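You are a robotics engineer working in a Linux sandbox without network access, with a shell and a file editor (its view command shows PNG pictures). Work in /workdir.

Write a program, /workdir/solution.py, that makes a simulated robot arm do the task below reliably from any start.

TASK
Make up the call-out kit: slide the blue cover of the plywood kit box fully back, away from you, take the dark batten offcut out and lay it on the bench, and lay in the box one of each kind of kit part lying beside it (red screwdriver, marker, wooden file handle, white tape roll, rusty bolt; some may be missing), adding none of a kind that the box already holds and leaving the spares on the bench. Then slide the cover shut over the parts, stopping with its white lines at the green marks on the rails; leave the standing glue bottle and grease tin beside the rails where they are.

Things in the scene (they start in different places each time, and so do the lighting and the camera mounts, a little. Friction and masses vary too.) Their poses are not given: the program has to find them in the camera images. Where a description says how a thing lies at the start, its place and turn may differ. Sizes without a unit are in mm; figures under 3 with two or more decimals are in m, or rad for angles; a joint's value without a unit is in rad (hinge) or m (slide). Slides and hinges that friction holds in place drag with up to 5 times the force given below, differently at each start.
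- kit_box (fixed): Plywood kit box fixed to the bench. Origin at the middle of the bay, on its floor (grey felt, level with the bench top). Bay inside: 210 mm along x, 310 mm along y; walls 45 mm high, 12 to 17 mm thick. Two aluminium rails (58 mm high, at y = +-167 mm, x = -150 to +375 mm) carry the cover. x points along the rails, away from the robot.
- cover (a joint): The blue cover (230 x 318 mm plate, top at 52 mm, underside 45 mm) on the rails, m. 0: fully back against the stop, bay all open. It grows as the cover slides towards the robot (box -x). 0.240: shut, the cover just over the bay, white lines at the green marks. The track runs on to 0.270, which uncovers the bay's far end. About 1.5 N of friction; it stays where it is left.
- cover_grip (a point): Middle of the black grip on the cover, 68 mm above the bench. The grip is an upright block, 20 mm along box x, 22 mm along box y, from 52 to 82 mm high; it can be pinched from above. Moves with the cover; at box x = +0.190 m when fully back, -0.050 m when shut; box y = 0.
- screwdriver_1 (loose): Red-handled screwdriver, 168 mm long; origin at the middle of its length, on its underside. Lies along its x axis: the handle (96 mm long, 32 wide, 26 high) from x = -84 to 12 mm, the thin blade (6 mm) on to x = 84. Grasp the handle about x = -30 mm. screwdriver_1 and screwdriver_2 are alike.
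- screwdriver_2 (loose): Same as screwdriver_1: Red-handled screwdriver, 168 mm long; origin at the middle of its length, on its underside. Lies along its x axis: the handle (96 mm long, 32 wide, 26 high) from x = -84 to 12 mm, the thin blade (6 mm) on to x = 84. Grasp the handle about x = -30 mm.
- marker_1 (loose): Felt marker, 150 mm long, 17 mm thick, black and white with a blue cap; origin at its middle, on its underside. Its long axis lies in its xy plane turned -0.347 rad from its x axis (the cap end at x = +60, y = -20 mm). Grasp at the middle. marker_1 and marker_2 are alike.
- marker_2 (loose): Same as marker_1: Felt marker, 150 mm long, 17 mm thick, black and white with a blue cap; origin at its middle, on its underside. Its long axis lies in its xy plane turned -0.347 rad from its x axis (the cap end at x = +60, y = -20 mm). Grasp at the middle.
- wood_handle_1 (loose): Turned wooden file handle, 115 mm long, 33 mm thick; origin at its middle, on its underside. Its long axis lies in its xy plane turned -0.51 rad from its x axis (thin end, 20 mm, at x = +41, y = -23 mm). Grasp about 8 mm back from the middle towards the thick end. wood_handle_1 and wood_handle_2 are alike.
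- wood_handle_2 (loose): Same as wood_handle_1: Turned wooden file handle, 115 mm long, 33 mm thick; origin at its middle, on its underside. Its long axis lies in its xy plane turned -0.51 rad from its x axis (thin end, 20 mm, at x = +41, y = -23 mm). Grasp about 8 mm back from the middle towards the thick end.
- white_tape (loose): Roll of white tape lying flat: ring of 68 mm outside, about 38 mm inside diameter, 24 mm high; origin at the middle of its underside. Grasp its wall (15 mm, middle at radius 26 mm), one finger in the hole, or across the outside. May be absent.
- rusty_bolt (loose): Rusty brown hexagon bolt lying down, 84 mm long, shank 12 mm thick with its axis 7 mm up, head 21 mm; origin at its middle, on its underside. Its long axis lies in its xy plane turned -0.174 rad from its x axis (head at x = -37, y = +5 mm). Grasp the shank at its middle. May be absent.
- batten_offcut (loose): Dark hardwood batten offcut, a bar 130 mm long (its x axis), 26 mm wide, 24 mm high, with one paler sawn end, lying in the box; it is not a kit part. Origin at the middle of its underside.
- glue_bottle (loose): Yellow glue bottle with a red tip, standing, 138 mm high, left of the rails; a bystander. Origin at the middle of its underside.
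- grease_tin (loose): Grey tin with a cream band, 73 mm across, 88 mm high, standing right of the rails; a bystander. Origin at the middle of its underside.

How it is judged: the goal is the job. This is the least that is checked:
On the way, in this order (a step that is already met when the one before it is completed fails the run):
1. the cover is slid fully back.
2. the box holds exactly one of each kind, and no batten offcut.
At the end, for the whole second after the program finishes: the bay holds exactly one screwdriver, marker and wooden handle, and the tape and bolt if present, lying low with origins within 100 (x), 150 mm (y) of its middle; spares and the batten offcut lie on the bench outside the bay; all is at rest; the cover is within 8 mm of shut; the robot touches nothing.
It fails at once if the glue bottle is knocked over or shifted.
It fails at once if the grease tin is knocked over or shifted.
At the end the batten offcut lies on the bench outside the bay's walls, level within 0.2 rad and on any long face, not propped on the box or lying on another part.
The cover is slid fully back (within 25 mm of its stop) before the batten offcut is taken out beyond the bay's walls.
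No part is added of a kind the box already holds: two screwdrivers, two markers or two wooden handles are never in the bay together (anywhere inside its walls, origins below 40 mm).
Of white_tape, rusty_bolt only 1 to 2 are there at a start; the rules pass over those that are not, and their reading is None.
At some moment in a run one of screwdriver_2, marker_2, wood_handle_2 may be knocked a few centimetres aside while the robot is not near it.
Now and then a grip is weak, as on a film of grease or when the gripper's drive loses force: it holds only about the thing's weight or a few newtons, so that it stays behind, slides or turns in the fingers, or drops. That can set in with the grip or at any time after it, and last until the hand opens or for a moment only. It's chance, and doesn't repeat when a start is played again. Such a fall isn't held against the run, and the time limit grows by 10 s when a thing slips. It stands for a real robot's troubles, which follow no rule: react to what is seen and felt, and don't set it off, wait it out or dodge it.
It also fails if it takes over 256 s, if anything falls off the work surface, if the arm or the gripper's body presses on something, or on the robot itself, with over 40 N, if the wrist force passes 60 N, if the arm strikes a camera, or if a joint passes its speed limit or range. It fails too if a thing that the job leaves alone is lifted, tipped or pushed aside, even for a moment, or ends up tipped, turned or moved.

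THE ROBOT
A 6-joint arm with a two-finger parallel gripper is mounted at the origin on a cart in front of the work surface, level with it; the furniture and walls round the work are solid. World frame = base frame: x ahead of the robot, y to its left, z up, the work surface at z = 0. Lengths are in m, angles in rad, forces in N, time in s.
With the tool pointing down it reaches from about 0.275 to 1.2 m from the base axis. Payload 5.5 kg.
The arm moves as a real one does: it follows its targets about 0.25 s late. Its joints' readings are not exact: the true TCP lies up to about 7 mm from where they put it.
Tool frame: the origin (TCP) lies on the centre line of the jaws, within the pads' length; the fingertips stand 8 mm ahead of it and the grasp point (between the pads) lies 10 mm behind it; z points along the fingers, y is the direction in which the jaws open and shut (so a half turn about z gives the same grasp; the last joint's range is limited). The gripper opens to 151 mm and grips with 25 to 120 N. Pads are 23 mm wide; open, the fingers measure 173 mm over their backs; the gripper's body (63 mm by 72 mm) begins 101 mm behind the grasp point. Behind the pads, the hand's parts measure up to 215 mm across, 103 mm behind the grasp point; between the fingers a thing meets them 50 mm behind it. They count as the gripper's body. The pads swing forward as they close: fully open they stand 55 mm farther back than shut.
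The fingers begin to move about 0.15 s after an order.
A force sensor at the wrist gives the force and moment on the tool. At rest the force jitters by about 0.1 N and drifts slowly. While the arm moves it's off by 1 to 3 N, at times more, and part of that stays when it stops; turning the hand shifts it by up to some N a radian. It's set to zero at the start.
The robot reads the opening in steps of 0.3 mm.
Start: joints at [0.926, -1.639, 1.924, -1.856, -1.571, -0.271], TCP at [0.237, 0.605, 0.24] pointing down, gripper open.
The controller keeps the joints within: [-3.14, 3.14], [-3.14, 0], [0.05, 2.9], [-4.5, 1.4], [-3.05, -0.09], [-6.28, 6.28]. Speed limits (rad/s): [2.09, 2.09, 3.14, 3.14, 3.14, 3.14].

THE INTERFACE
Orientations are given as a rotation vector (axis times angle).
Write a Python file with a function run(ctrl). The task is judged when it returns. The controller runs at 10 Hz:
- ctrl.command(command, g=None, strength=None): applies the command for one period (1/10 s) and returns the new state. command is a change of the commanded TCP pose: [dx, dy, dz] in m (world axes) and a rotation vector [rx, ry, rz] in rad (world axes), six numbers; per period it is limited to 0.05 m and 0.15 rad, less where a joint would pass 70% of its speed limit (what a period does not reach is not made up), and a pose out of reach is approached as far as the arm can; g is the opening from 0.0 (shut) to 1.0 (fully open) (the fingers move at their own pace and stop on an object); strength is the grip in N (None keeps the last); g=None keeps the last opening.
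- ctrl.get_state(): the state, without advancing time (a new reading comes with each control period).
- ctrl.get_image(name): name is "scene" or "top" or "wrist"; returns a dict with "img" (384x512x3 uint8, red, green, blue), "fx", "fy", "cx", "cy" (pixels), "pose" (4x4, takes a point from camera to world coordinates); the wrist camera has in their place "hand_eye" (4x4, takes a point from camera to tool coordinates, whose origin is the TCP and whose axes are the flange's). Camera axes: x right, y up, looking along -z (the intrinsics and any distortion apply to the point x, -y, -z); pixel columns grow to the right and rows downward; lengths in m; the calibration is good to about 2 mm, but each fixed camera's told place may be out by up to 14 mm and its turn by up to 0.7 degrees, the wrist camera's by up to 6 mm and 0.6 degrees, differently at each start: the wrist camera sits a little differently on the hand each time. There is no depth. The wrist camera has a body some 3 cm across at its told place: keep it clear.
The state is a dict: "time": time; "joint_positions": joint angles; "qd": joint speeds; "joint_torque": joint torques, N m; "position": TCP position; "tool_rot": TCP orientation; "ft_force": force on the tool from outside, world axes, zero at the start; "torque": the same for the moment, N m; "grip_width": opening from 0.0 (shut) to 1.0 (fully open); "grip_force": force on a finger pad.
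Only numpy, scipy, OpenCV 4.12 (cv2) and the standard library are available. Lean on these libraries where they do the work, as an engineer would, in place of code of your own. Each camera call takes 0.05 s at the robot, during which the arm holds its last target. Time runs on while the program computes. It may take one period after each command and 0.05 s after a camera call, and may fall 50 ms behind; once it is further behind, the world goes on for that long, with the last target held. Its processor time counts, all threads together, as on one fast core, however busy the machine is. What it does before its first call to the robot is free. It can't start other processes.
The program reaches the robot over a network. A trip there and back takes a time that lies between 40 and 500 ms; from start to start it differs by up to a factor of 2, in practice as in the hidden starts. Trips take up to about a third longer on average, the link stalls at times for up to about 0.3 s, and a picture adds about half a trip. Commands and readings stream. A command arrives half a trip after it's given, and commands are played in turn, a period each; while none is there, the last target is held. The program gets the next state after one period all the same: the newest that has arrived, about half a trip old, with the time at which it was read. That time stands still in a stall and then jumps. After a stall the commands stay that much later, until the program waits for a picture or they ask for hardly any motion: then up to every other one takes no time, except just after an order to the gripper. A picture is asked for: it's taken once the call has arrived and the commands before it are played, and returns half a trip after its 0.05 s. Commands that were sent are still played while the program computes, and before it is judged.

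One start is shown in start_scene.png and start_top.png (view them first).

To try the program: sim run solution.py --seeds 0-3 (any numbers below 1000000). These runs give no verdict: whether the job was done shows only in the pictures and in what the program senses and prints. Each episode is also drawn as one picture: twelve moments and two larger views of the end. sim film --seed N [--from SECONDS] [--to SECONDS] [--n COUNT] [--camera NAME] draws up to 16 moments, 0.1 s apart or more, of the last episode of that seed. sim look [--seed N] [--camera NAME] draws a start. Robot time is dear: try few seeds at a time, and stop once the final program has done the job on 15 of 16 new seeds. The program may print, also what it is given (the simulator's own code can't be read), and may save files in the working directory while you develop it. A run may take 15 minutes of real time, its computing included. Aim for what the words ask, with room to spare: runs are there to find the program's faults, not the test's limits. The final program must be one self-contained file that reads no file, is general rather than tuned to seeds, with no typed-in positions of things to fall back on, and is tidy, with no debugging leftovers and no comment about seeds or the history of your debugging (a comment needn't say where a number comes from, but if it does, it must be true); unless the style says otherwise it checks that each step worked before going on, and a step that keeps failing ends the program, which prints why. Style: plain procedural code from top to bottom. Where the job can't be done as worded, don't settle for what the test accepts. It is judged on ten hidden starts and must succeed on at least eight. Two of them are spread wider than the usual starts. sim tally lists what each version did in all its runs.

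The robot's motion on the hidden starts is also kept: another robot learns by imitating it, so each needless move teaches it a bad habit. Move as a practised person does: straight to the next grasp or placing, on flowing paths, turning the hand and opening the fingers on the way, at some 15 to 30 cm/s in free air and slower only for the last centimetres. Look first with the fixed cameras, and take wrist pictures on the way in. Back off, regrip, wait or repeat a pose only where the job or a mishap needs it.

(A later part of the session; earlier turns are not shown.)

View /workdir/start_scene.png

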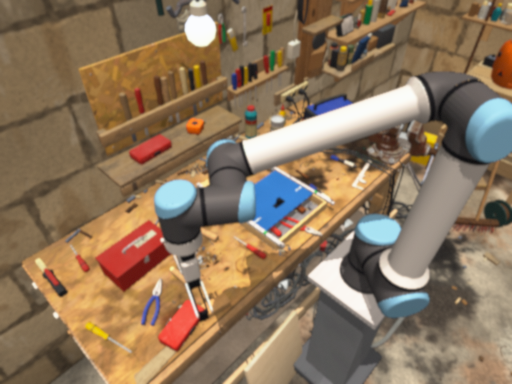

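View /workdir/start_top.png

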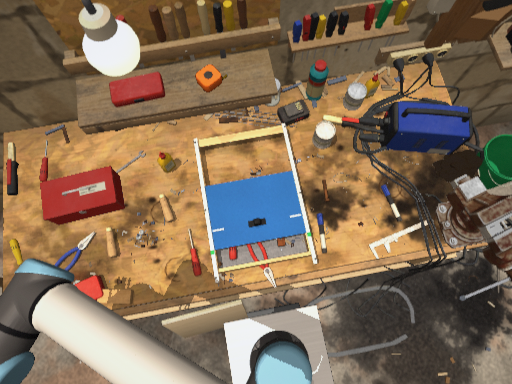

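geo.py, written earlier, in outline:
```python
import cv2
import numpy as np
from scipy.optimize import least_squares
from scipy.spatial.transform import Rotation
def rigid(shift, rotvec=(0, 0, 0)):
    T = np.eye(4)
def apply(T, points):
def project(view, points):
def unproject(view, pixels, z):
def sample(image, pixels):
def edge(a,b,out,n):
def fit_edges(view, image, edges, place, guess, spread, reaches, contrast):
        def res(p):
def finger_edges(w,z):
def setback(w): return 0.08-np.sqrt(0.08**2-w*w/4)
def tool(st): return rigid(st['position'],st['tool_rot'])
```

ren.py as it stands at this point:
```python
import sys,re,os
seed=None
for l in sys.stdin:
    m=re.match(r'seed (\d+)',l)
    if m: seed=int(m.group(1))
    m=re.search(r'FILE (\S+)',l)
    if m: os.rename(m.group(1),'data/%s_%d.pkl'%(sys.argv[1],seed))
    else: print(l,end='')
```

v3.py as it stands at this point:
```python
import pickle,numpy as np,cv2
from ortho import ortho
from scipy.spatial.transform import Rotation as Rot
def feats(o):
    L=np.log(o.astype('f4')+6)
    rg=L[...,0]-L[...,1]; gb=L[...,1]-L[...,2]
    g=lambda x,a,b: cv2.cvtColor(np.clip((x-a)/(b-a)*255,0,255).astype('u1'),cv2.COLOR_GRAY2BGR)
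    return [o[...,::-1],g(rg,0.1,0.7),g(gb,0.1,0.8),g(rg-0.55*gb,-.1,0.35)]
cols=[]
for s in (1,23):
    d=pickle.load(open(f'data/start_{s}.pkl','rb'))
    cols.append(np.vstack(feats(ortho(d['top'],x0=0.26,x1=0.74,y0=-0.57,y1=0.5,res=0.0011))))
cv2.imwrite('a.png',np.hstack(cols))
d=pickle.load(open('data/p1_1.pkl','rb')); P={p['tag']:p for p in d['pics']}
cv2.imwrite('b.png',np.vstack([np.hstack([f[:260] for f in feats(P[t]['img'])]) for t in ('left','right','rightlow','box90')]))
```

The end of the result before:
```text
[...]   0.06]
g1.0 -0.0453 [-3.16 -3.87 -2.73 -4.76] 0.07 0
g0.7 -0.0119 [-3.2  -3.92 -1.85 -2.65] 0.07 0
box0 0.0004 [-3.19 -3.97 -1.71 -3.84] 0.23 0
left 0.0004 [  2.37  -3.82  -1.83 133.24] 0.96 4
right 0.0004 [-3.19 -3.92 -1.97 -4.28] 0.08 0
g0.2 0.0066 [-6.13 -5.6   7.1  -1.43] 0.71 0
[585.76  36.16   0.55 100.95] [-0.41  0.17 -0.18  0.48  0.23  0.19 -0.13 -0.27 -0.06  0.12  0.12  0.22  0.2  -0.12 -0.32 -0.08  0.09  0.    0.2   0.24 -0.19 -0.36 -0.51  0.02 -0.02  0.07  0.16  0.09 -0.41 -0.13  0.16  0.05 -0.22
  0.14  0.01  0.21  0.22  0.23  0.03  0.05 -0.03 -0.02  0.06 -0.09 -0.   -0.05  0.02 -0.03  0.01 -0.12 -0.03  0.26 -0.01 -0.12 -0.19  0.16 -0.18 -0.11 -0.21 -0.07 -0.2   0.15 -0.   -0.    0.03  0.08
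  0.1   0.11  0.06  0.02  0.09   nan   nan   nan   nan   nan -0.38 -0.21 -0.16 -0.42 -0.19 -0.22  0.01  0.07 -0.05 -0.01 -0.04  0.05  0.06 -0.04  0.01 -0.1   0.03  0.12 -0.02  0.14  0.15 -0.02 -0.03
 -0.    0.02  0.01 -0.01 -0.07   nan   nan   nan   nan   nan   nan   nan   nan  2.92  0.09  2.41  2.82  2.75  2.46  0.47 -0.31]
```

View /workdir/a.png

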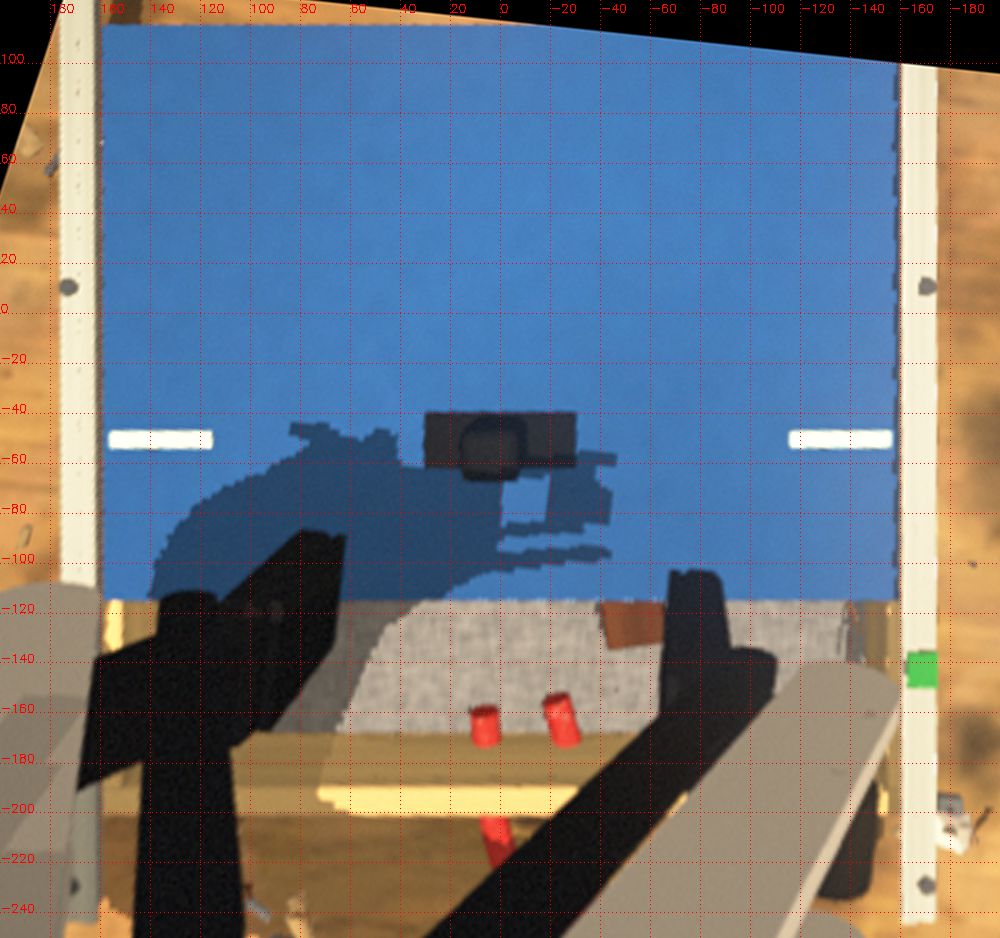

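```bash
cd /workdir; cat > t2.py <<'E'
from geo import *
import pickle
d=pickle.load(open('data/p1_1.pkl','rb')); P={p['tag']:p for p in d['pics']}
H=np.linalg.inv(rigid([-.0032,-.0039,-.0018],[0,0,-.004]))@P['left']['hand_eye']
out=[]
for t,a,b,z in [('left',(80+405/3.4,20+688/3.4),(80+233/3.4,20+280/3.4),.0085),('left',(80+635/3.4,20+567/3.4),(80+513/3.4,20+240/3.4),.0165),
  ('right',(180+70/3.4,20+683/3.4),(180+262/3.4,20+172/3.4),.013),('right',(180+710/3.4,20+597/3.4),(180+762/3.4,20+333/3.4),.007)]:
    c=P[t]; v=dict(c,pose=tool(c['state'])@H); A,B=unproject(v,[a,b],z+.003); print(np.linalg.norm(A-B))
    T=rigid((A+B)/2*[1,1,0],[0,0,np.arctan2(*(B-A)[1::-1])])
    o=orth(v,T,-.1,.1,-.04,.04,z+.003,.0002)[...,::-1].copy()
    for x in np.arange(-.09,.1,.01): cv2.putText(o,'%d'%round(x*1000),(0,int((.1-x)/.0002)),0,.5,(255,0,0)); o[int(round((.1-x)/.0002)),::4]=(255,0,0)
    for y in np.arange(-.03,.035,.01): o[::4,int(round((.04-y)/.0002))]=(255,0,0)
    out.append(o)
cv2.imwrite('a.png',np.hstack(out))
E
python3 t2.py
```

View /workdir/a.png

```text
0.14152169756903552
0.1074419103729118
0.17325245355986915
0.08614557725748699
```

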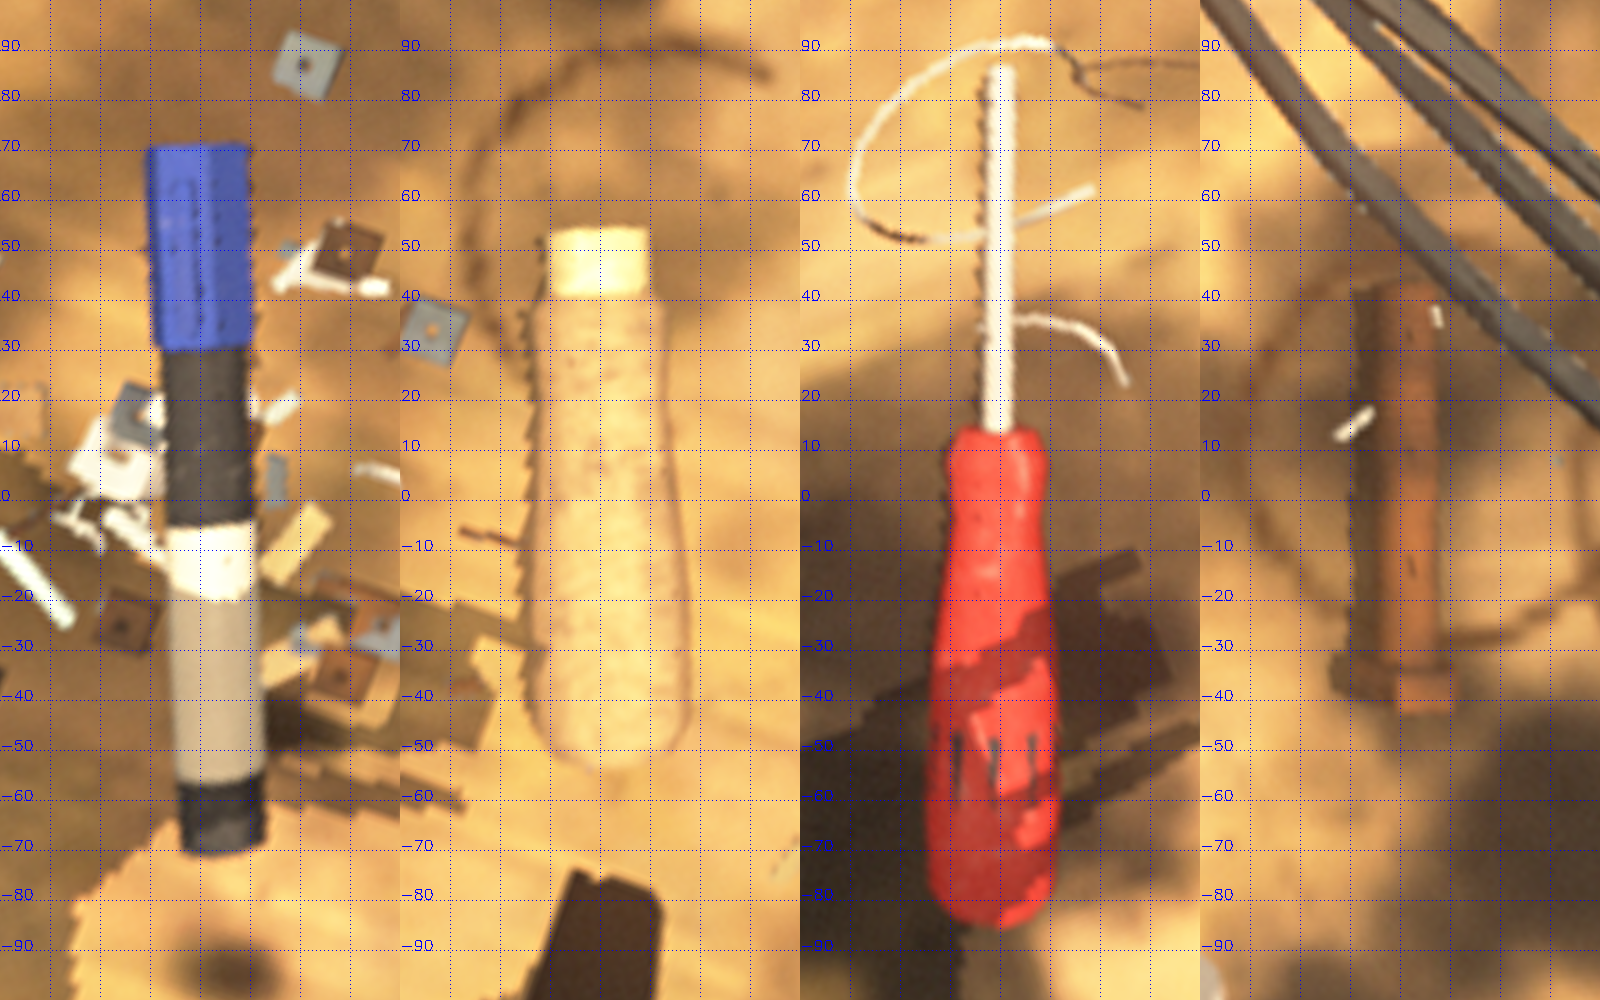

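```bash
cd /workdir; cat > det.py <<'E'
from geo import *
def ramp(x, zero, one):
    return np.clip((x - zero) / (one - zero), 0, 1)

COLOURS = ("red", "rust", "blue", "white", "black", "brass", "wood", "edge_cos", "edge_sin")
# bands: (from, to, half width at from, half width at to, colour, weight)  mm
BANDS = {
 "screwdriver": [(-82,-50,13,13,"red",.35),(-50,12,13,9.5,"red",.45),(14,84,3,3,"white",.2)],
 "marker": [(30,71,10,10,"blue",.45),(-5,30,8.5,8.5,"black",.2),(-57,-5,9,9,"white",.27),(-71,-57,8.5,8.5,"black",.08)],
 "handle": [(41,54,10,10,"brass",.6),(18,41,13,12.5,"wood",.1),(-30,18,16,13,"wood",.2),(-52,-30,16,16,"wood",.1)],
 "bolt": [(-33,42,6,6,"rust",.85),(-42,-33,10,10,"rust",.15)],
 "batten": [(-65,65,13,13,"rust",1)],
}
AXIS={"screwdriver":.013,"marker":.009,"handle":.0165,"bolt":.007,"batten":.020,"tape":.023}
ANCHOR={"screwdriver":("red",(-.06,-.04,-.02),.010),"marker":("blue",(.042,.058),.008),"handle":("brass",(.0475,),.006),"bolt":("rust",(-.035,-.018,0,.018,.035),.006),"batten":("rust",(-.05,-.025,0),.010),"tape":("white",(.0265,),.006)}
EDGEW={"screwdriver":.2,"marker":.2,"handle":.55,"bolt":.2,"batten":.2,"tape":.3}
def template(kind):
    rows=[]; rim=[]
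    def add(points,colour,weight):
        rows.extend((x,y,COLOURS.index(colour),weight/len(points)) for x,y in points)
    if kind=="tape":
        a=np.arange(20)*np.pi/10
        ring=lambda *rs:[(r*np.cos(t),r*np.sin(t)) for r in rs for t in a]
        add(ring(24.5,31),"white",1); add(ring(8,17),"white",-.6); add(ring(38),"white",-.4)
        rim=[(r*np.cos(t),r*np.sin(t),t) for r in (21,34) for t in a]
    else:
        bands=BANDS[kind]; lo=min(b[0] for b in bands); hi=max(b[1] for b in bands)
        for s0,s1,h0,h1,colour,weight in bands:
            n=max(2,round((s1-s0)/8)); u=(np.arange(n)+.5)/n
            st=list(zip(s0+(s1-s0)*u,h0+(h1-h0)*u))
            add([(s,h*k) for s,h in st for k in (-.7,0,.7)],colour,weight)
            rim+=[(s,h*k,np.pi/2) for s,h in st for k in (-1,1)]
            if colour!="wood":
                add([(s,(h+d)*k) for s,h in st for k in (-1,1) for d in (3,7)],colour,-weight*.9)
                for s,h,d in ((s0,h0,-1),(s1,h1,1)):
                    if not any(b[4]==colour and b[0]<s+4*d<b[1] for b in bands):
                        add([(s+d*t,h*k) for t in (3,7) for k in (-.5,.5)],colour,-min(.12,weight*.3))
            rim+=[(s,h*k,0) for s,h in ((s0,h0),(s1,h1)) if s in (lo,hi) for k in (-.4,.4)]
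    rows=np.array(rows); rim=np.array(rim)
    return dict(points=np.r_[rows[:,:2],rim[:,:2],rim[:,:2]]/1000,
        layer=np.r_[rows[:,2],[7]*len(rim),[8]*len(rim)], weight=rows[:,3],normal=rim[:,2])
TEMPLATES={k:template(k) for k in AXIS}
def prepare(view,half=False):
    img=view["img"].astype(np.float32); view=dict(view)
    if half:
        img=cv2.resize(img,None,fx=.5,fy=.5,interpolation=cv2.INTER_AREA)
        view.update(fx=view["fx"]/2,fy=view["fy"]/2,cx=view["cx"]/2-.25,cy=view["cy"]/2-.25)
    r,g,b=cv2.split(np.log(img+6)); rg=r-g; gb=g-b
    bench=(rg>.18)&(rg<.48)&(gb>.35)&(gb<.75)&(img[...,0]<250)&(img[...,0]>110)
    rg0,gb0,g0=[float(np.median(x[bench])) for x in (rg,gb,g)]
    plain=ramp(rg0+gb0-rg-gb,.2,.42)*ramp(gb,-.35,-.2)
    stack=cv2.merge([g,2*rg,2*gb])
    dx=cv2.Scharr(stack,-1,1,0,scale=1/32); dy=cv2.Scharr(stack,-1,0,1,scale=1/32)
    xx,yy,xy=(dx*dx).sum(2),(dy*dy).sum(2),(dx*dy).sum(2)
    n=xx+yy+.05**2
    view["maps"]=np.stack([ramp(rg,.62,.9),
        ramp(rg-rg0,.03,.17)*ramp(rg,.95,.8)*ramp(gb,.15,.3),
        ramp(gb,-.1,-.35)*ramp(rg,-.45,-.25),
        plain*ramp(g-g0,-.5,.35),
        ramp(rg0+gb0-rg-gb,.15,.4)*ramp(gb,-.35,-.2)*ramp(g-g0,-.1,-.6),
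        ramp(rg0-rg,.04,.18)*ramp(gb,.12,.28)*ramp(g-g0,-.3,.3),
        ramp(rg,-.02,.08)*ramp(rg-rg0,.14,.06)*ramp(gb,.22,.35)*ramp(gb-gb0,.1,0)*ramp(g-g0,-1,-.1),
        (xx-yy)/n,2*xy/n])
    view['ref']=(rg0,gb0,g0)
    return view
def score(view,kind,poses,parts=False):
    t=TEMPLATES[kind]; c,s=np.cos(poses[:,2:3]),np.sin(poses[:,2:3]); px,py=t["points"].T
    P=np.stack([poses[:,:1]+c*px-s*py,poses[:,1:2]+s*px+c*py,np.full((len(poses),len(px)),AXIS[kind])],-1)
    uv=project(view,P); maps=view["maps"]; h,w=maps.shape[1:]
    seen=(uv[...,0]>0)&(uv[...,0]<w-1)&(uv[...,1]>0)&(uv[...,1]<view.get("rows",h-1))
    uv[...,1]+=t["layer"]*h
    val=sample(maps.reshape(-1,w),uv)*seen
    n=len(t["weight"]); m=len(t["normal"])
    centre=np.c_[poses[:,:2],np.full(len(poses),AXIS[kind])]
    d=project(view,centre+.01*np.c_[c,s,0*c])-project(view,centre)
    phi=2*(np.arctan2(d[:,1],d[:,0])[:,None]-t["normal"])
    edge=(val[:,n:n+m]*np.cos(phi)+val[:,n+m:]*np.sin(phi)).mean(1)
    col=val[:,:n]@t["weight"]
    if parts: return col,edge
    return (1-EDGEW[kind])*col+EDGEW[kind]*edge
STEPS=np.stack(np.meshgrid(*[(-1,0,1)]*3),-1).reshape(-1,3)
def find(view,kind,allowed,count=4):
    colour,offsets,size=ANCHOR[kind]; layer=view["maps"][COLOURS.index(colour)]
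    sig=size*view["fx"]/view["pose"][2,3]*.7
    blob=cv2.GaussianBlur(layer,None,sig)-cv2.GaussianBlur(layer,None,3*sig)
    v,u=np.nonzero((blob>=cv2.dilate(blob,np.ones((5,5))))&(blob>.04))
    xy=unproject(view,np.c_[u,v],AXIS[kind])[:,:2]
    keep=np.flatnonzero(allowed(xy)&(v<view.get("rows",1e9))); keep=keep[np.argsort(-blob[v,u][keep])[:30]]
    if not len(keep): return []
    a=np.arange(40)*np.pi/20
    spokes=np.concatenate([np.c_[-o*np.cos(a),-o*np.sin(a),a] for o in offsets])
    poses=np.c_[xy[keep],np.zeros(len(keep))][:,None]+spokes
    sc=score(view,kind,poses.reshape(-1,3)).reshape(len(keep),-1)
    best=poses[np.arange(len(keep)),sc.argmax(1)][np.argsort(-sc.max(1))[:10]]
    for step in (6,4,3,2,1.5,1,.5):
        c,s=np.cos(best[:,2:]),np.sin(best[:,2:]); al,ac,an=(STEPS*step*[.0015,.0006,.015]).T
        trial=best[:,None]+np.stack([c*al-s*ac,s*al+c*ac,an+0*c],-1)
        sc=score(view,kind,trial.reshape(-1,3)).reshape(len(best),-1)
        best=trial[np.arange(len(best)),sc.argmax(1)]
    out=[]
    for i in np.argsort(-sc.max(1)):
        if allowed(best[i:i+1,:2])[0] and all(np.hypot(*(best[i,:2]-p[:2]))>.035 for _,p in out): out.append((sc[i].max(),best[i]))
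    return out[:count]

def cover_edges():
    z=.052
    E=[edge([-.105,s*.159,z],[.105,s*.159,z],[0,s,0],30) for s in (-1,1)]
    E+=[edge([.115,-.14,z],[.115,.14,z],[1,0,0],20)]
    E+=[edge([-.05+d*.0035,s*.122,z],[-.05+d*.0035,s*.15,z],[-d,0,0],6) for s in (-1,1) for d in (-1,1)]
    return np.concatenate(E)
def planar(p): return rigid(p[:3],[0,0,p[3]])
def find_box(view):
    img=view["img"].astype(np.float32); r,g,b=cv2.split(np.log(img+6))
    n,lab,st,_=cv2.connectedComponentsWithStats(((g-r>.25)&(b-g>.2)).astype(np.uint8))
    best=None
    for i in np.flatnonzero(st[:,4]>1500)[1:]:
        v,u=np.nonzero(lab==i); xy=unproject(view,np.c_[u,v],.052)[:,:2]
        c,size,ang=cv2.minAreaRect(xy.astype(np.float32))
        err=abs(min(size)-.23)+abs(max(size)-.318)
        ang=np.radians(ang)+(np.pi/2 if size[0]>size[1] else 0)
        if best is None or err<best[0]: best=(err,np.array([*c,0,(ang+np.pi/2)%np.pi-np.pi/2]))
    p,res=fit_edges(view,img[...,2]-img[...,0],cover_edges(),planar,best[1],np.array([.02,.02,.01,.05]),(3,2),30)
    xs=np.arange(-.33,.03,.001)
    line=apply(planar(p),[[[x,s*.167,.058] for x in xs] for s in (-1,1)])
    green=sample(img[...,1]-np.maximum(img[...,0],img[...,2]),project(view,line))
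    w=np.maximum(green-.4*green.max(1,keepdims=True),0)
    m=(w@xs)/w.sum(1)
    return p,m,best[0],np.nanstd(res),green.max(1)
E
cat > t3.py <<'E'
from det import *
import pickle,time
np.set_printoptions(precision=3,suppress=True,linewidth=200)
ims=[]
for s in range(24):
    d=pickle.load(open(f'data/start_{s}.pkl','rb')); v=d['top']
    t0=time.time()
    p,m,e,r,g=find_box(v); B=planar(p)@rigid([m.mean()+.05,0,0]); v=dict(v,pose=rigid([0,0,-p[2]])@v['pose']); B[2,3]=0
    Bi=np.linalg.inv(B)
    def allowed(xy):
        b=apply(Bi,np.c_[xy,0*xy[:,0]]); return (abs(b[:,1])>.185)&(abs(xy[:,1])<.6)&(xy[:,0]>.28)&(xy[:,0]<.76)
    v=prepare(v); o=orth(v,np.eye(4),.25,.8,-.65,.65,.01,.002)[...,::-1].copy(); txt=''
    for k,col in zip(['screwdriver','marker','handle','bolt','tape'],[(0,0,255),(255,0,0),(0,255,0),(255,0,255),(255,255,0)]):
        f=find(v,k,allowed,3); txt+=' %s '%k[:3]+' '.join('%.2f'%a for a,_ in f)
        for a,q in f:
            if a<.3: continue
            P=lambda l:(int((.65-q[1]-l*np.sin(q[2]))/.002),int((.8-q[0]-l*np.cos(q[2]))/.002))
            cv2.arrowedLine(o,P(-.04),P(.04),col,1); cv2.putText(o,'%.2f'%a,P(-.06),0,.45,col,1,16)
    print(s,B[:2,3],'%.3f'%p[3],'q %.3f'%(.24+m.mean()+.05),'dm %.4f dz %.4f'%(m[0]-m[1],p[2]),txt,np.array(v['ref']),'%.2f'%(time.time()-t0))
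    cv2.putText(o,str(s),(5,25),0,0.8,(255,255,255),2); ims.append(o)
cv2.imwrite('a.png',np.vstack([np.hstack(ims[i:i+3]) for i in range(0,24,3)]))
E
python3 t3.py
```

View /workdir/a.png

```text
0 [ 0.51  -0.016] -0.125 q 0.201 dm -0.0005 dz -0.0089  scr 0.89 0.60 0.34 mar 0.89 0.85 han 0.87 0.75 0.59 bol 0.64 0.27 0.25 tap 0.52 0.28 0.27 [0.299 0.469 4.913] 1.18
1 [0.489 0.044] 0.106 q 0.151 dm -0.0002 dz -0.0165  scr 0.87 0.34 0.32 mar 0.88 0.85 0.17 han 0.79 0.78 0.60 bol 0.64 0.26 0.26 tap 0.83 0.27 0.27 [0.304 0.507 4.934] 0.55
2 [ 0.499 -0.011] -0.101 q 0.178 dm 0.0005 dz -0.0065  scr 0.88 0.83 0.61 mar 0.90 han 0.75 0.71 0.54 bol 0.61 0.26 0.26 tap 0.54 0.28 0.24 [0.307 0.495 4.92 ] 0.52
3 [ 0.481 -0.027] 0.023 q 0.129 dm 0.0001 dz -0.0034  scr 0.90 0.84 0.35 mar 0.89 0.89 han 0.75 0.57 0.41 bol 0.60 0.35 0.25 tap 0.87 0.54 0.27 [0.302 0.449 4.942] 0.53
4 [0.505 0.003] -0.111 q 0.181 dm 0.0001 dz -0.0222  scr 0.90 0.90 0.64 mar 0.87 0.22 han 0.72 0.70 0.46 bol 0.25 0.23 0.20 tap 0.92 0.28 0.27 [0.309 0.519 4.99 ] 0.60
5 [0.509 0.016] -0.060 q 0.125 dm -0.0001 dz -0.0190  scr 0.89 0.88 0.34 mar 0.85 han 0.83 0.77 0.39 bol 0.68 0.25 0.24 tap 0.90 0.51 0.27 [0.325 0.527 4.99 ] 0.52
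6 [ 0.497 -0.013] -0.022 q 0.218 dm -0.0009 dz -0.0021  scr 0.87 0.85 0.58 mar 0.84 han 0.77 0.67 0.48 bol 0.40 0.37 0.28 tap 0.86 0.52 [0.3   0.454 4.997] 0.53
7 [0.505 0.025] -0.060 q 0.149 dm -0.0000 dz -0.0068  scr 0.91 0.87 0.60 mar 0.87 han 0.84 0.76 0.47 bol 0.67 0.25 0.24 tap 0.52 0.28 0.28 [0.303 0.488 4.942] 0.54
8 [0.491 0.021] 0.065 q 0.207 dm -0.0000 dz -0.0037  scr 0.89 0.86 0.43 mar 0.89 0.87 han 0.77 0.48 0.44 bol 0.68 0.31 0.28 tap 0.87 0.53 0.29 [0.324 0.529 4.949] 0.55
9 [ 0.526 -0.009] 0.060 q 0.191 dm -0.0003 dz -0.0068  scr 0.90 0.34 0.32 mar 0.88 0.83 han 0.77 0.74 0.48 bol 0.68 0.28 tap 0.87 0.52 [0.31  0.505 4.942] 0.53
10 [ 0.516 -0.013] -0.089 q 0.171 dm -0.0002 dz -0.0163  scr 0.87 0.85 0.30 mar 0.88 0.87 han 0.71 0.59 0.48 bol 0.44 0.29 0.26 tap 0.52 0.29 0.24 [0.316 0.471 4.942] 0.61
11 [ 0.468 -0.001] -0.110 q 0.133 dm -0.0003 dz -0.0180  scr 0.88 0.35 0.32 mar 0.90 0.88 han 0.77 0.67 0.58 bol 0.58 0.29 0.22 tap 0.88 [0.305 0.471 4.913] 0.78
12 [0.487 0.036] -0.085 q 0.154 dm 0.0001 dz -0.0097  scr 0.88 0.87 0.60 mar 0.87 0.17 han 0.82 0.71 0.50 bol 0.69 0.23 0.19 tap 0.51 0.28 0.25 [0.294 0.475 4.942] 0.61
13 [0.524 0.029] -0.061 q 0.125 dm -0.0004 dz -0.0014  scr 0.88 0.33 0.30 mar 0.89 0.86 0.13 han 0.79 0.74 0.58 bol 0.35 0.31 0.25 tap 0.86 0.51 [0.286 0.449 4.934] 0.73
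14 [0.509 0.007] 0.094 q 0.183 dm 0.0001 dz -0.0080  scr 0.89 0.87 0.33 mar 0.89 0.21 0.13 han 0.84 0.80 0.55 bol 0.65 0.26 0.26 tap 0.90 0.53 [0.314 0.477 4.949] 0.57
15 [0.506 0.026] -0.107 q 0.178 dm -0.0000 dz -0.0073  scr 0.86 0.85 0.61 mar 0.86 han 0.80 0.77 0.41 bol 0.51 0.46 0.42 tap 0.88 0.52 [0.307 0.496 5.004] 0.59
16 [ 0.491 -0.015] -0.035 q 0.182 dm 0.0001 dz -0.0060  scr 0.89 0.88 0.34 mar 0.88 0.83 han 0.73 0.45 0.41 bol 0.32 0.23 0.20 tap 0.91 0.24 [0.303 0.513 4.977] 0.63
17 [ 0.498 -0.013] -0.035 q 0.141 dm 0.0005 dz -0.0142  scr 0.87 0.83 0.60 mar 0.87 0.84 han 0.83 0.54 0.46 bol 0.52 0.44 0.42 tap 0.27 0.25 0.25 [0.319 0.495 4.913] 1.06
18 [0.499 0.022] -0.101 q 0.217 dm -0.0001 dz -0.0226  scr 0.88 0.87 0.35 mar 0.79 0.20 0.12 han 0.77 0.72 0.62 bol 0.67 0.29 0.27 tap 0.86 0.52 [0.312 0.486 4.92 ] 0.56
19 [0.505 0.043] -0.098 q 0.151 dm -0.0015 dz -0.0141  scr 0.89 0.81 0.61 mar 0.84 0.16 han 0.77 0.74 0.54 bol 0.68 0.47 0.41 tap 0.52 0.29 0.25 [0.306 0.473 4.942] 0.53
20 [ 0.485 -0.015] 0.010 q 0.160 dm 0.0007 dz -0.0018  scr 0.89 0.86 0.59 mar 0.67 0.60 han 0.80 0.61 0.44 bol 0.29 0.27 0.26 tap 0.90 0.53 [0.294 0.453 4.913] 0.61
21 [0.52  0.018] -0.102 q 0.182 dm -0.0006 dz 0.0041  scr 0.89 0.87 0.61 mar 0.86 0.85 0.19 han 0.80 0.48 0.41 bol 0.48 0.43 0.43 tap 0.87 0.53 [0.297 0.453 4.956] 0.78
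22 [ 0.488 -0.024] 0.031 q 0.165 dm -0.0007 dz -0.0046  scr 0.87 0.86 0.61 mar 0.87 han 0.76 0.75 0.41 bol 0.67 0.33 0.24 tap 0.93 0.54 [0.333 0.521 4.956] 0.60
23 [ 0.506 -0.003] -0.105 q 0.184 dm 0.0002 dz -0.0117  scr 0.88 0.46 0.34 mar 0.88 0.86 han 0.84 0.76 0.63 bol 0.63 0.27 0.25 tap 0.91 0.53 0.34 [0.316 0.49  4.86 ] 0.58
```

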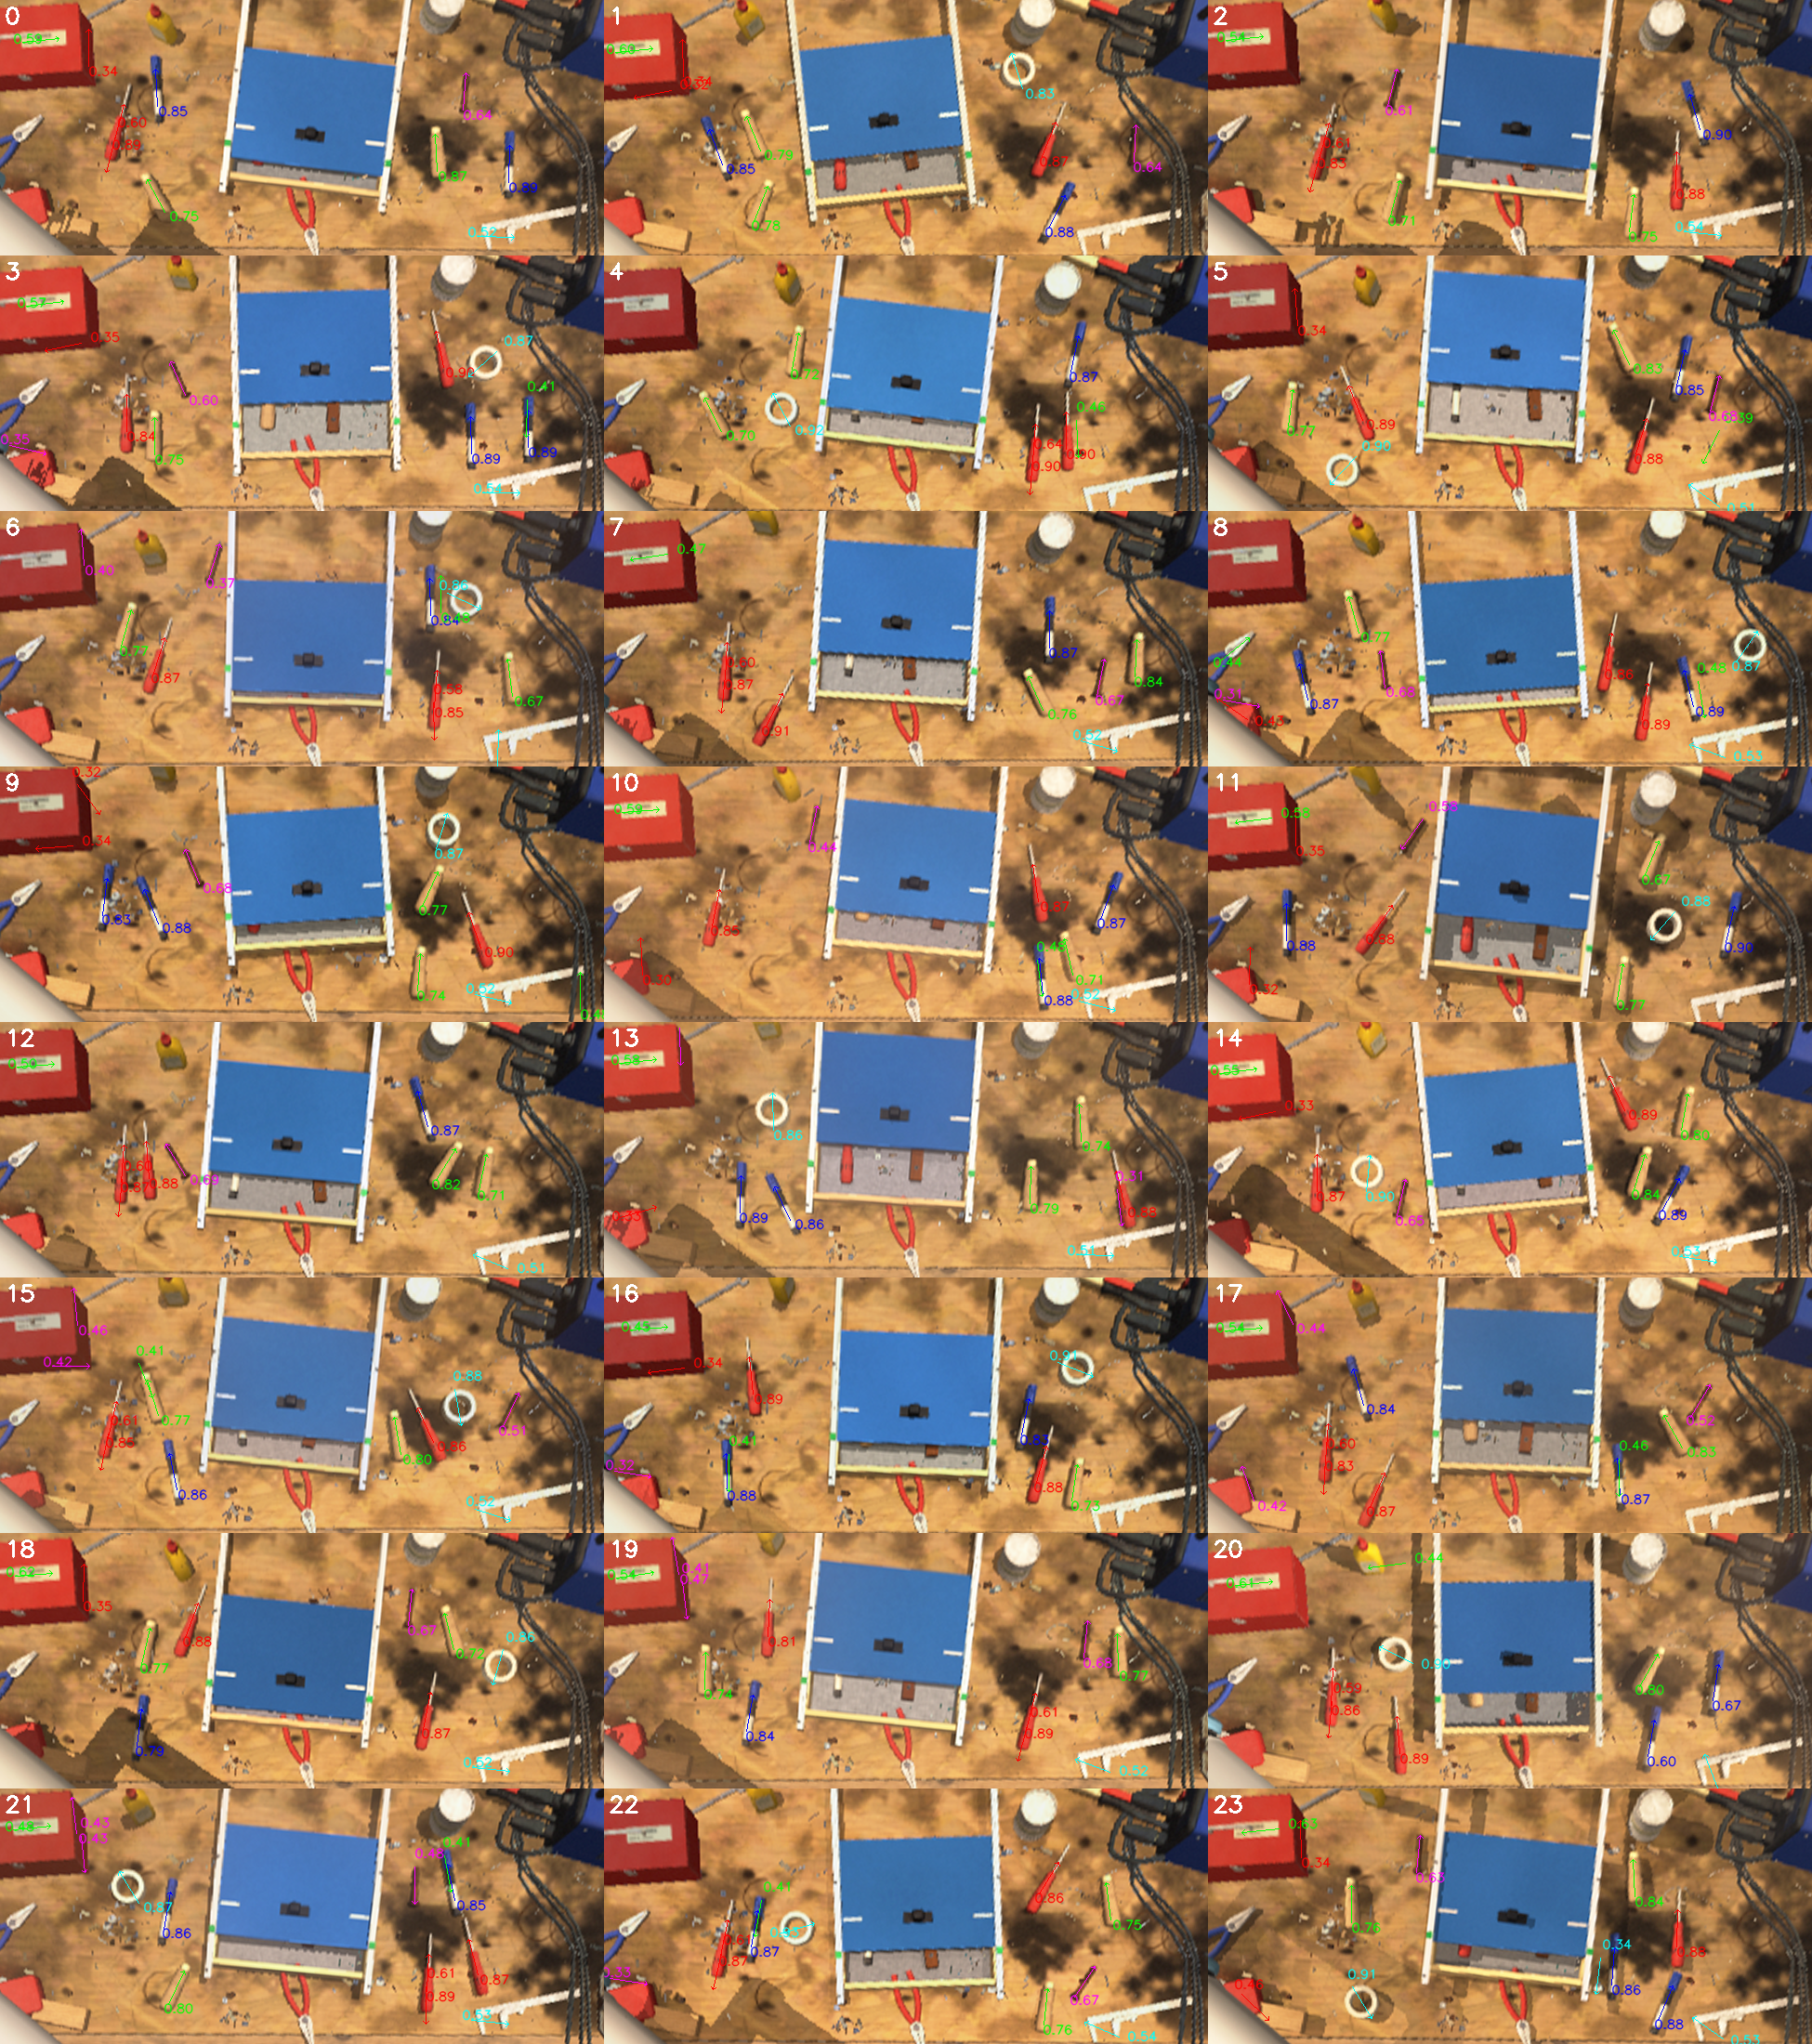

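```bash
cd /workdir; (cat geo.py; tail -n +2 det.py; cat plib.txt; cat <<'E'
def touch(a,d,step=0.0003,n=90,lim=3):
    f0=a.wait(5)['ft_force']; hist=[]
    for i in range(n):
        st=a.step(a.p+d*step,a.yaw)
        if np.linalg.norm(st['ft_force']-f0)>lim: break
    p=st['position'].copy(); f=st['ft_force']-f0
    a.step(a.p-d*0.004,a.yaw); return p,f,i<n-1
def run(ctrl):
    np.set_printoptions(precision=4,suppress=True)
    a=A(ctrl); top=a.pic('top','top'); c=a.pic('start')
    p,m,*_=find_box(top); w=c['state']['grip_width']*.151
    h,r=fit_edges(dict(c,pose=c['hand_eye']),-c['img'].astype('f4').sum(2)/3,finger_edges(w,-.0463),planar,np.zeros(4),np.array([.02]*4),(20,6,3),15)
    H=np.linalg.inv(planar(h))@c['hand_eye']; print('hand',h,np.nanstd(r))
    q=apply(planar(p),[-.11,0,0]); a.go([q[0],q[1],.2],p[3],g=0); a.wait(5); c=a.pic('cover')
    v=dict(c,pose=tool(c['state'])@H); im=c['img'].astype('f4')
    E=np.concatenate([edge([-.1,s*.159,.052],[.05,s*.159,.052],[0,s,0],30) for s in (-1,1)]+[edge([-.115,-.14,.052],[-.115,.14,.052],[-1,0,0],40)])
    p2,r=fit_edges(v,im[...,2]-im[...,0],E,planar,p*[1,1,0,1],np.array([.05,.05,.02,.1]),(30,8,3),30); print('cover',p,p2,np.nanstd(r))
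    C=planar(p2); dz=p2[2]; yaw=p2[3]; ey=C[:3,1]
    B=C@rigid([m.mean()+.05,0,0])
    for x,y in ((-.1,-.30),(.16,-.30)):
        a.go(apply(B,[x,y,.16]),yaw,g=.2); a.go(apply(B,[x,y,.014]))
        pt,f,ok=touch(a,np.array([0,0,-1.])); print('floor r=%.3f'%np.hypot(*pt[:2]),'tip above vision floor mm %.2f'%((pt[2]-dz-.0066)*1e3),f,ok)
        if x<0: a.go(a.p+[0,0,.12])
    if KN:
      for zt,y0 in ((.004,.055),(.014,.05),(.026,.045),(.034,.040),(.044,.032)):
        a.go(apply(B,[.16,-.174-y0-.002,zt+.0066+.002]))
        pt,f,ok=touch(a,ey,0.0004,70); b=apply(np.linalg.inv(B),pt); print('rail tipz',b[2]-.0066,'beyond pad face mm %.1f'%((-b[1]-.174-.0151)*1e3),f,ok)
    a.go(a.p+[0,0,.12]); a.save()
E
) > probe2.base; (echo KN=1; cat probe2.base) > probe2.py; (echo KN=0; cat probe2.base) > probe3.py; time sim run probe2.py --seeds 2 | python3 ren.py p2
```

```text
seed 2: ran (47.53 s, 0.07 s of it while the program computed)
  peaks (forces smoothed over 0.04 s; joint_speed as a share of its limit): {'wrist_N': 33.58, 'joint_speed': 0.28}
  printed:
    hand [-0.0051  0.0015  0.      0.0074] 0.13548467217321888
    cover [ 0.5609 -0.0171 -0.0065 -0.1013] [ 0.5475 -0.0207  0.0014 -0.0994] 0.18515138339477552
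    floor r=0.468 tip above vision floor mm 2.43 [-2.6747  3.6616  9.962 ] True
    floor r=0.698 tip above vision floor mm 3.60 [-1.4737  1.3594  5.4228] True
    rail tipz 0.00605992148287956 beyond pad face mm 22.9 [-0.625  -3.8703 -0.991 ] True
    rail tipz 0.01602879247968108 beyond pad face mm 17.9 [ 0.0935 -4.1035 -1.5604] True
    rail tipz 0.028082991389958303 beyond pad face mm 10.4 [-0.8424 -4.2653 -1.8335] True
    rail tipz 0.036053921823796894 beyond pad face mm 8.3 [ 0.0956 -5.3892 -2.7478] True
    rail tipz 0.046053957734589326 beyond pad face mm 8.2 [ 0.4424 -5.0806 -3.0277] True
seed 2 drawn, picture: /workdir/pics/film_28_2.png
1 run

real	1m35.112s
user	0m0.059s
sys	0m0.026s
```

```bash
cd /workdir; time sim run probe3.py --seeds 3-7 | python3 ren.py p3
```

```text
seed 3: ran (18.78 s, 0.05 s of it while the program computed)
  peaks (forces smoothed over 0.04 s; joint_speed as a share of its limit): {'wrist_N': 19.89, 'joint_speed': 0.27}
  printed:
    hand [-0.0003  0.0002 -0.0034 -0.0006] 0.12268436304597752
    cover [ 0.5918 -0.0245 -0.0034  0.023 ] [ 0.5908 -0.0148  0.0015  0.0156] 0.20136394927600917
    floor r=0.499 tip above vision floor mm 2.51 [-1.9696  1.0596  5.1973] True
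    floor r=0.717 tip above vision floor mm 3.62 [-2.4744  1.1545  6.4853] True
seed 4: ran (18.4 s)
  peaks (forces smoothed over 0.04 s; joint_speed as a share of its limit): {'wrist_N': 46.96, 'joint_speed': 0.27}
  printed:
    hand [ 0.0001  0.0002  0.0039 -0.0055] 0.13349232747783168
    cover [ 0.5637 -0.0039 -0.0222 -0.1109] [ 0.5734 -0.0066  0.0012 -0.1042] 0.14361024351840534
    floor r=0.481 tip above vision floor mm 2.72 [-1.8942  1.6147  6.9946] True
    floor r=0.716 tip above vision floor mm 3.95 [-1.9194  1.2668  4.4551] True
seed 5: ran (19.32 s)
  peaks (forces smoothed over 0.04 s; joint_speed as a share of its limit): {'wrist_N': 32.3, 'joint_speed': 0.24}
  printed:
    hand [0.0035 0.0019 0.002  0.0072] 0.12546996406136005
    cover [ 0.6245  0.0094 -0.019  -0.0598] [ 0.6244  0.0109  0.0015 -0.0533] 0.15038201301032483
    floor r=0.481 tip above vision floor mm 2.39 [-2.4243  2.6136  8.0259] True
    floor r=0.715 tip above vision floor mm 3.55 [-2.891   1.5776  8.6504] True
seed 6: stopped at 8.05 s: the force at the wrist passed 60 N (8.05 s)
  peaks (forces smoothed over 0.04 s; joint_speed as a share of its limit): {'wrist_N': 61.41, 'joint_speed': 0.29}
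  printed:
    hand [-0.0008  0.0019 -0.0052 -0.0024] 0.08798616055661941
    cover [ 0.5188 -0.0134 -0.0021 -0.022 ] [ 0.5191 -0.0114  0.0009 -0.0339] 0.1574152575836858
seed 7: stopped at 8.05 s: the force at the wrist passed 60 N (8.05 s, 0.05 s of it while the program computed)
  peaks (forces smoothed over 0.04 s; joint_speed as a share of its limit): {'wrist_N': 71.77, 'joint_speed': 0.26}
  printed:
    hand [-0.0014 -0.0012 -0.0022 -0.0064] 0.10477197651248313
    cover [ 0.5962  0.019  -0.0068 -0.0601] [ 0.5913  0.0158  0.001  -0.0708] 0.1801431819660622
seed 3 drawn, picture: /workdir/pics/film_33_3.png
seed 4 drawn, picture: /workdir/pics/film_33_4.png
seed 5 drawn, picture: /workdir/pics/film_33_5.png
seed 6 drawn, picture: /workdir/pics/film_33_6.png
seed 7 drawn, picture: /workdir/pics/film_33_7.png
5 run

real	1m5.430s
user	0m0.084s
sys	0m0.019s
```

```bash
cd /workdir; cat > t4.py <<'E'
from det import *
import pickle
np.set_printoptions(precision=4,suppress=True,linewidth=200)
d=pickle.load(open('data/p1_1.pkl','rb')); P={p['tag']:p for p in d['pics']}
H=np.linalg.inv(rigid([-.0032,-.0039,-.0018],[0,0,-.004]))@P['left']['hand_eye']
E=np.concatenate([edge([s*.115,-.04,.052],[s*.115,.07,.052],[s,0,0],30) for s in (-1,1)]+[edge([-.06,-.159,.052],[.1,-.159,.052],[0,-1,0],60)])
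for t in ['box90_0','box90_1','box90']:
    c=P[t]; im=c['img'].astype('f4'); v=dict(c,pose=tool(c['state'])@H)
    p,r=fit_edges(v,im[...,2]-im[...,0],E,planar,np.array([.585,.036,0.001,.1]),np.array([.05,.05,.02,.1]),(20,8,3),30)
    print(t,p,np.nanstd(r),c['state']['position'],c['state']['qd'],c['state']['joint_positions'],c['state']['time'])
E
python3 t4.py
```

```text
box90_0 [0.5855 0.031  0.0022 0.1275] 0.2023231977762282 [0.5003 0.0103 0.2194] [-0.1344 -0.0078 -0.0016  0.0113 -0.0006 -0.4515] [-0.3344 -1.9069  2.1701 -1.8341 -1.5708 -1.855 ] 5.5833
box90_1 [0.5857 0.0322 0.0021 0.1176] 0.3066298507558987 [0.5002 0.0044 0.2198] [-0.0639 -0.0048 -0.0014  0.0039  0.0003 -0.2149] [-0.3465 -1.9075  2.1698 -1.8332 -1.5708 -1.8956] 5.7083
box90 [0.5862 0.0342 0.0018 0.1036] 0.3657610331531691 [0.5  0.   0.22] [-0.0006  0.0015 -0.0007  0.0001 -0.     -0.0027] [-0.3554 -1.908   2.1697 -1.8325 -1.5708 -1.9261] 6.4417
```

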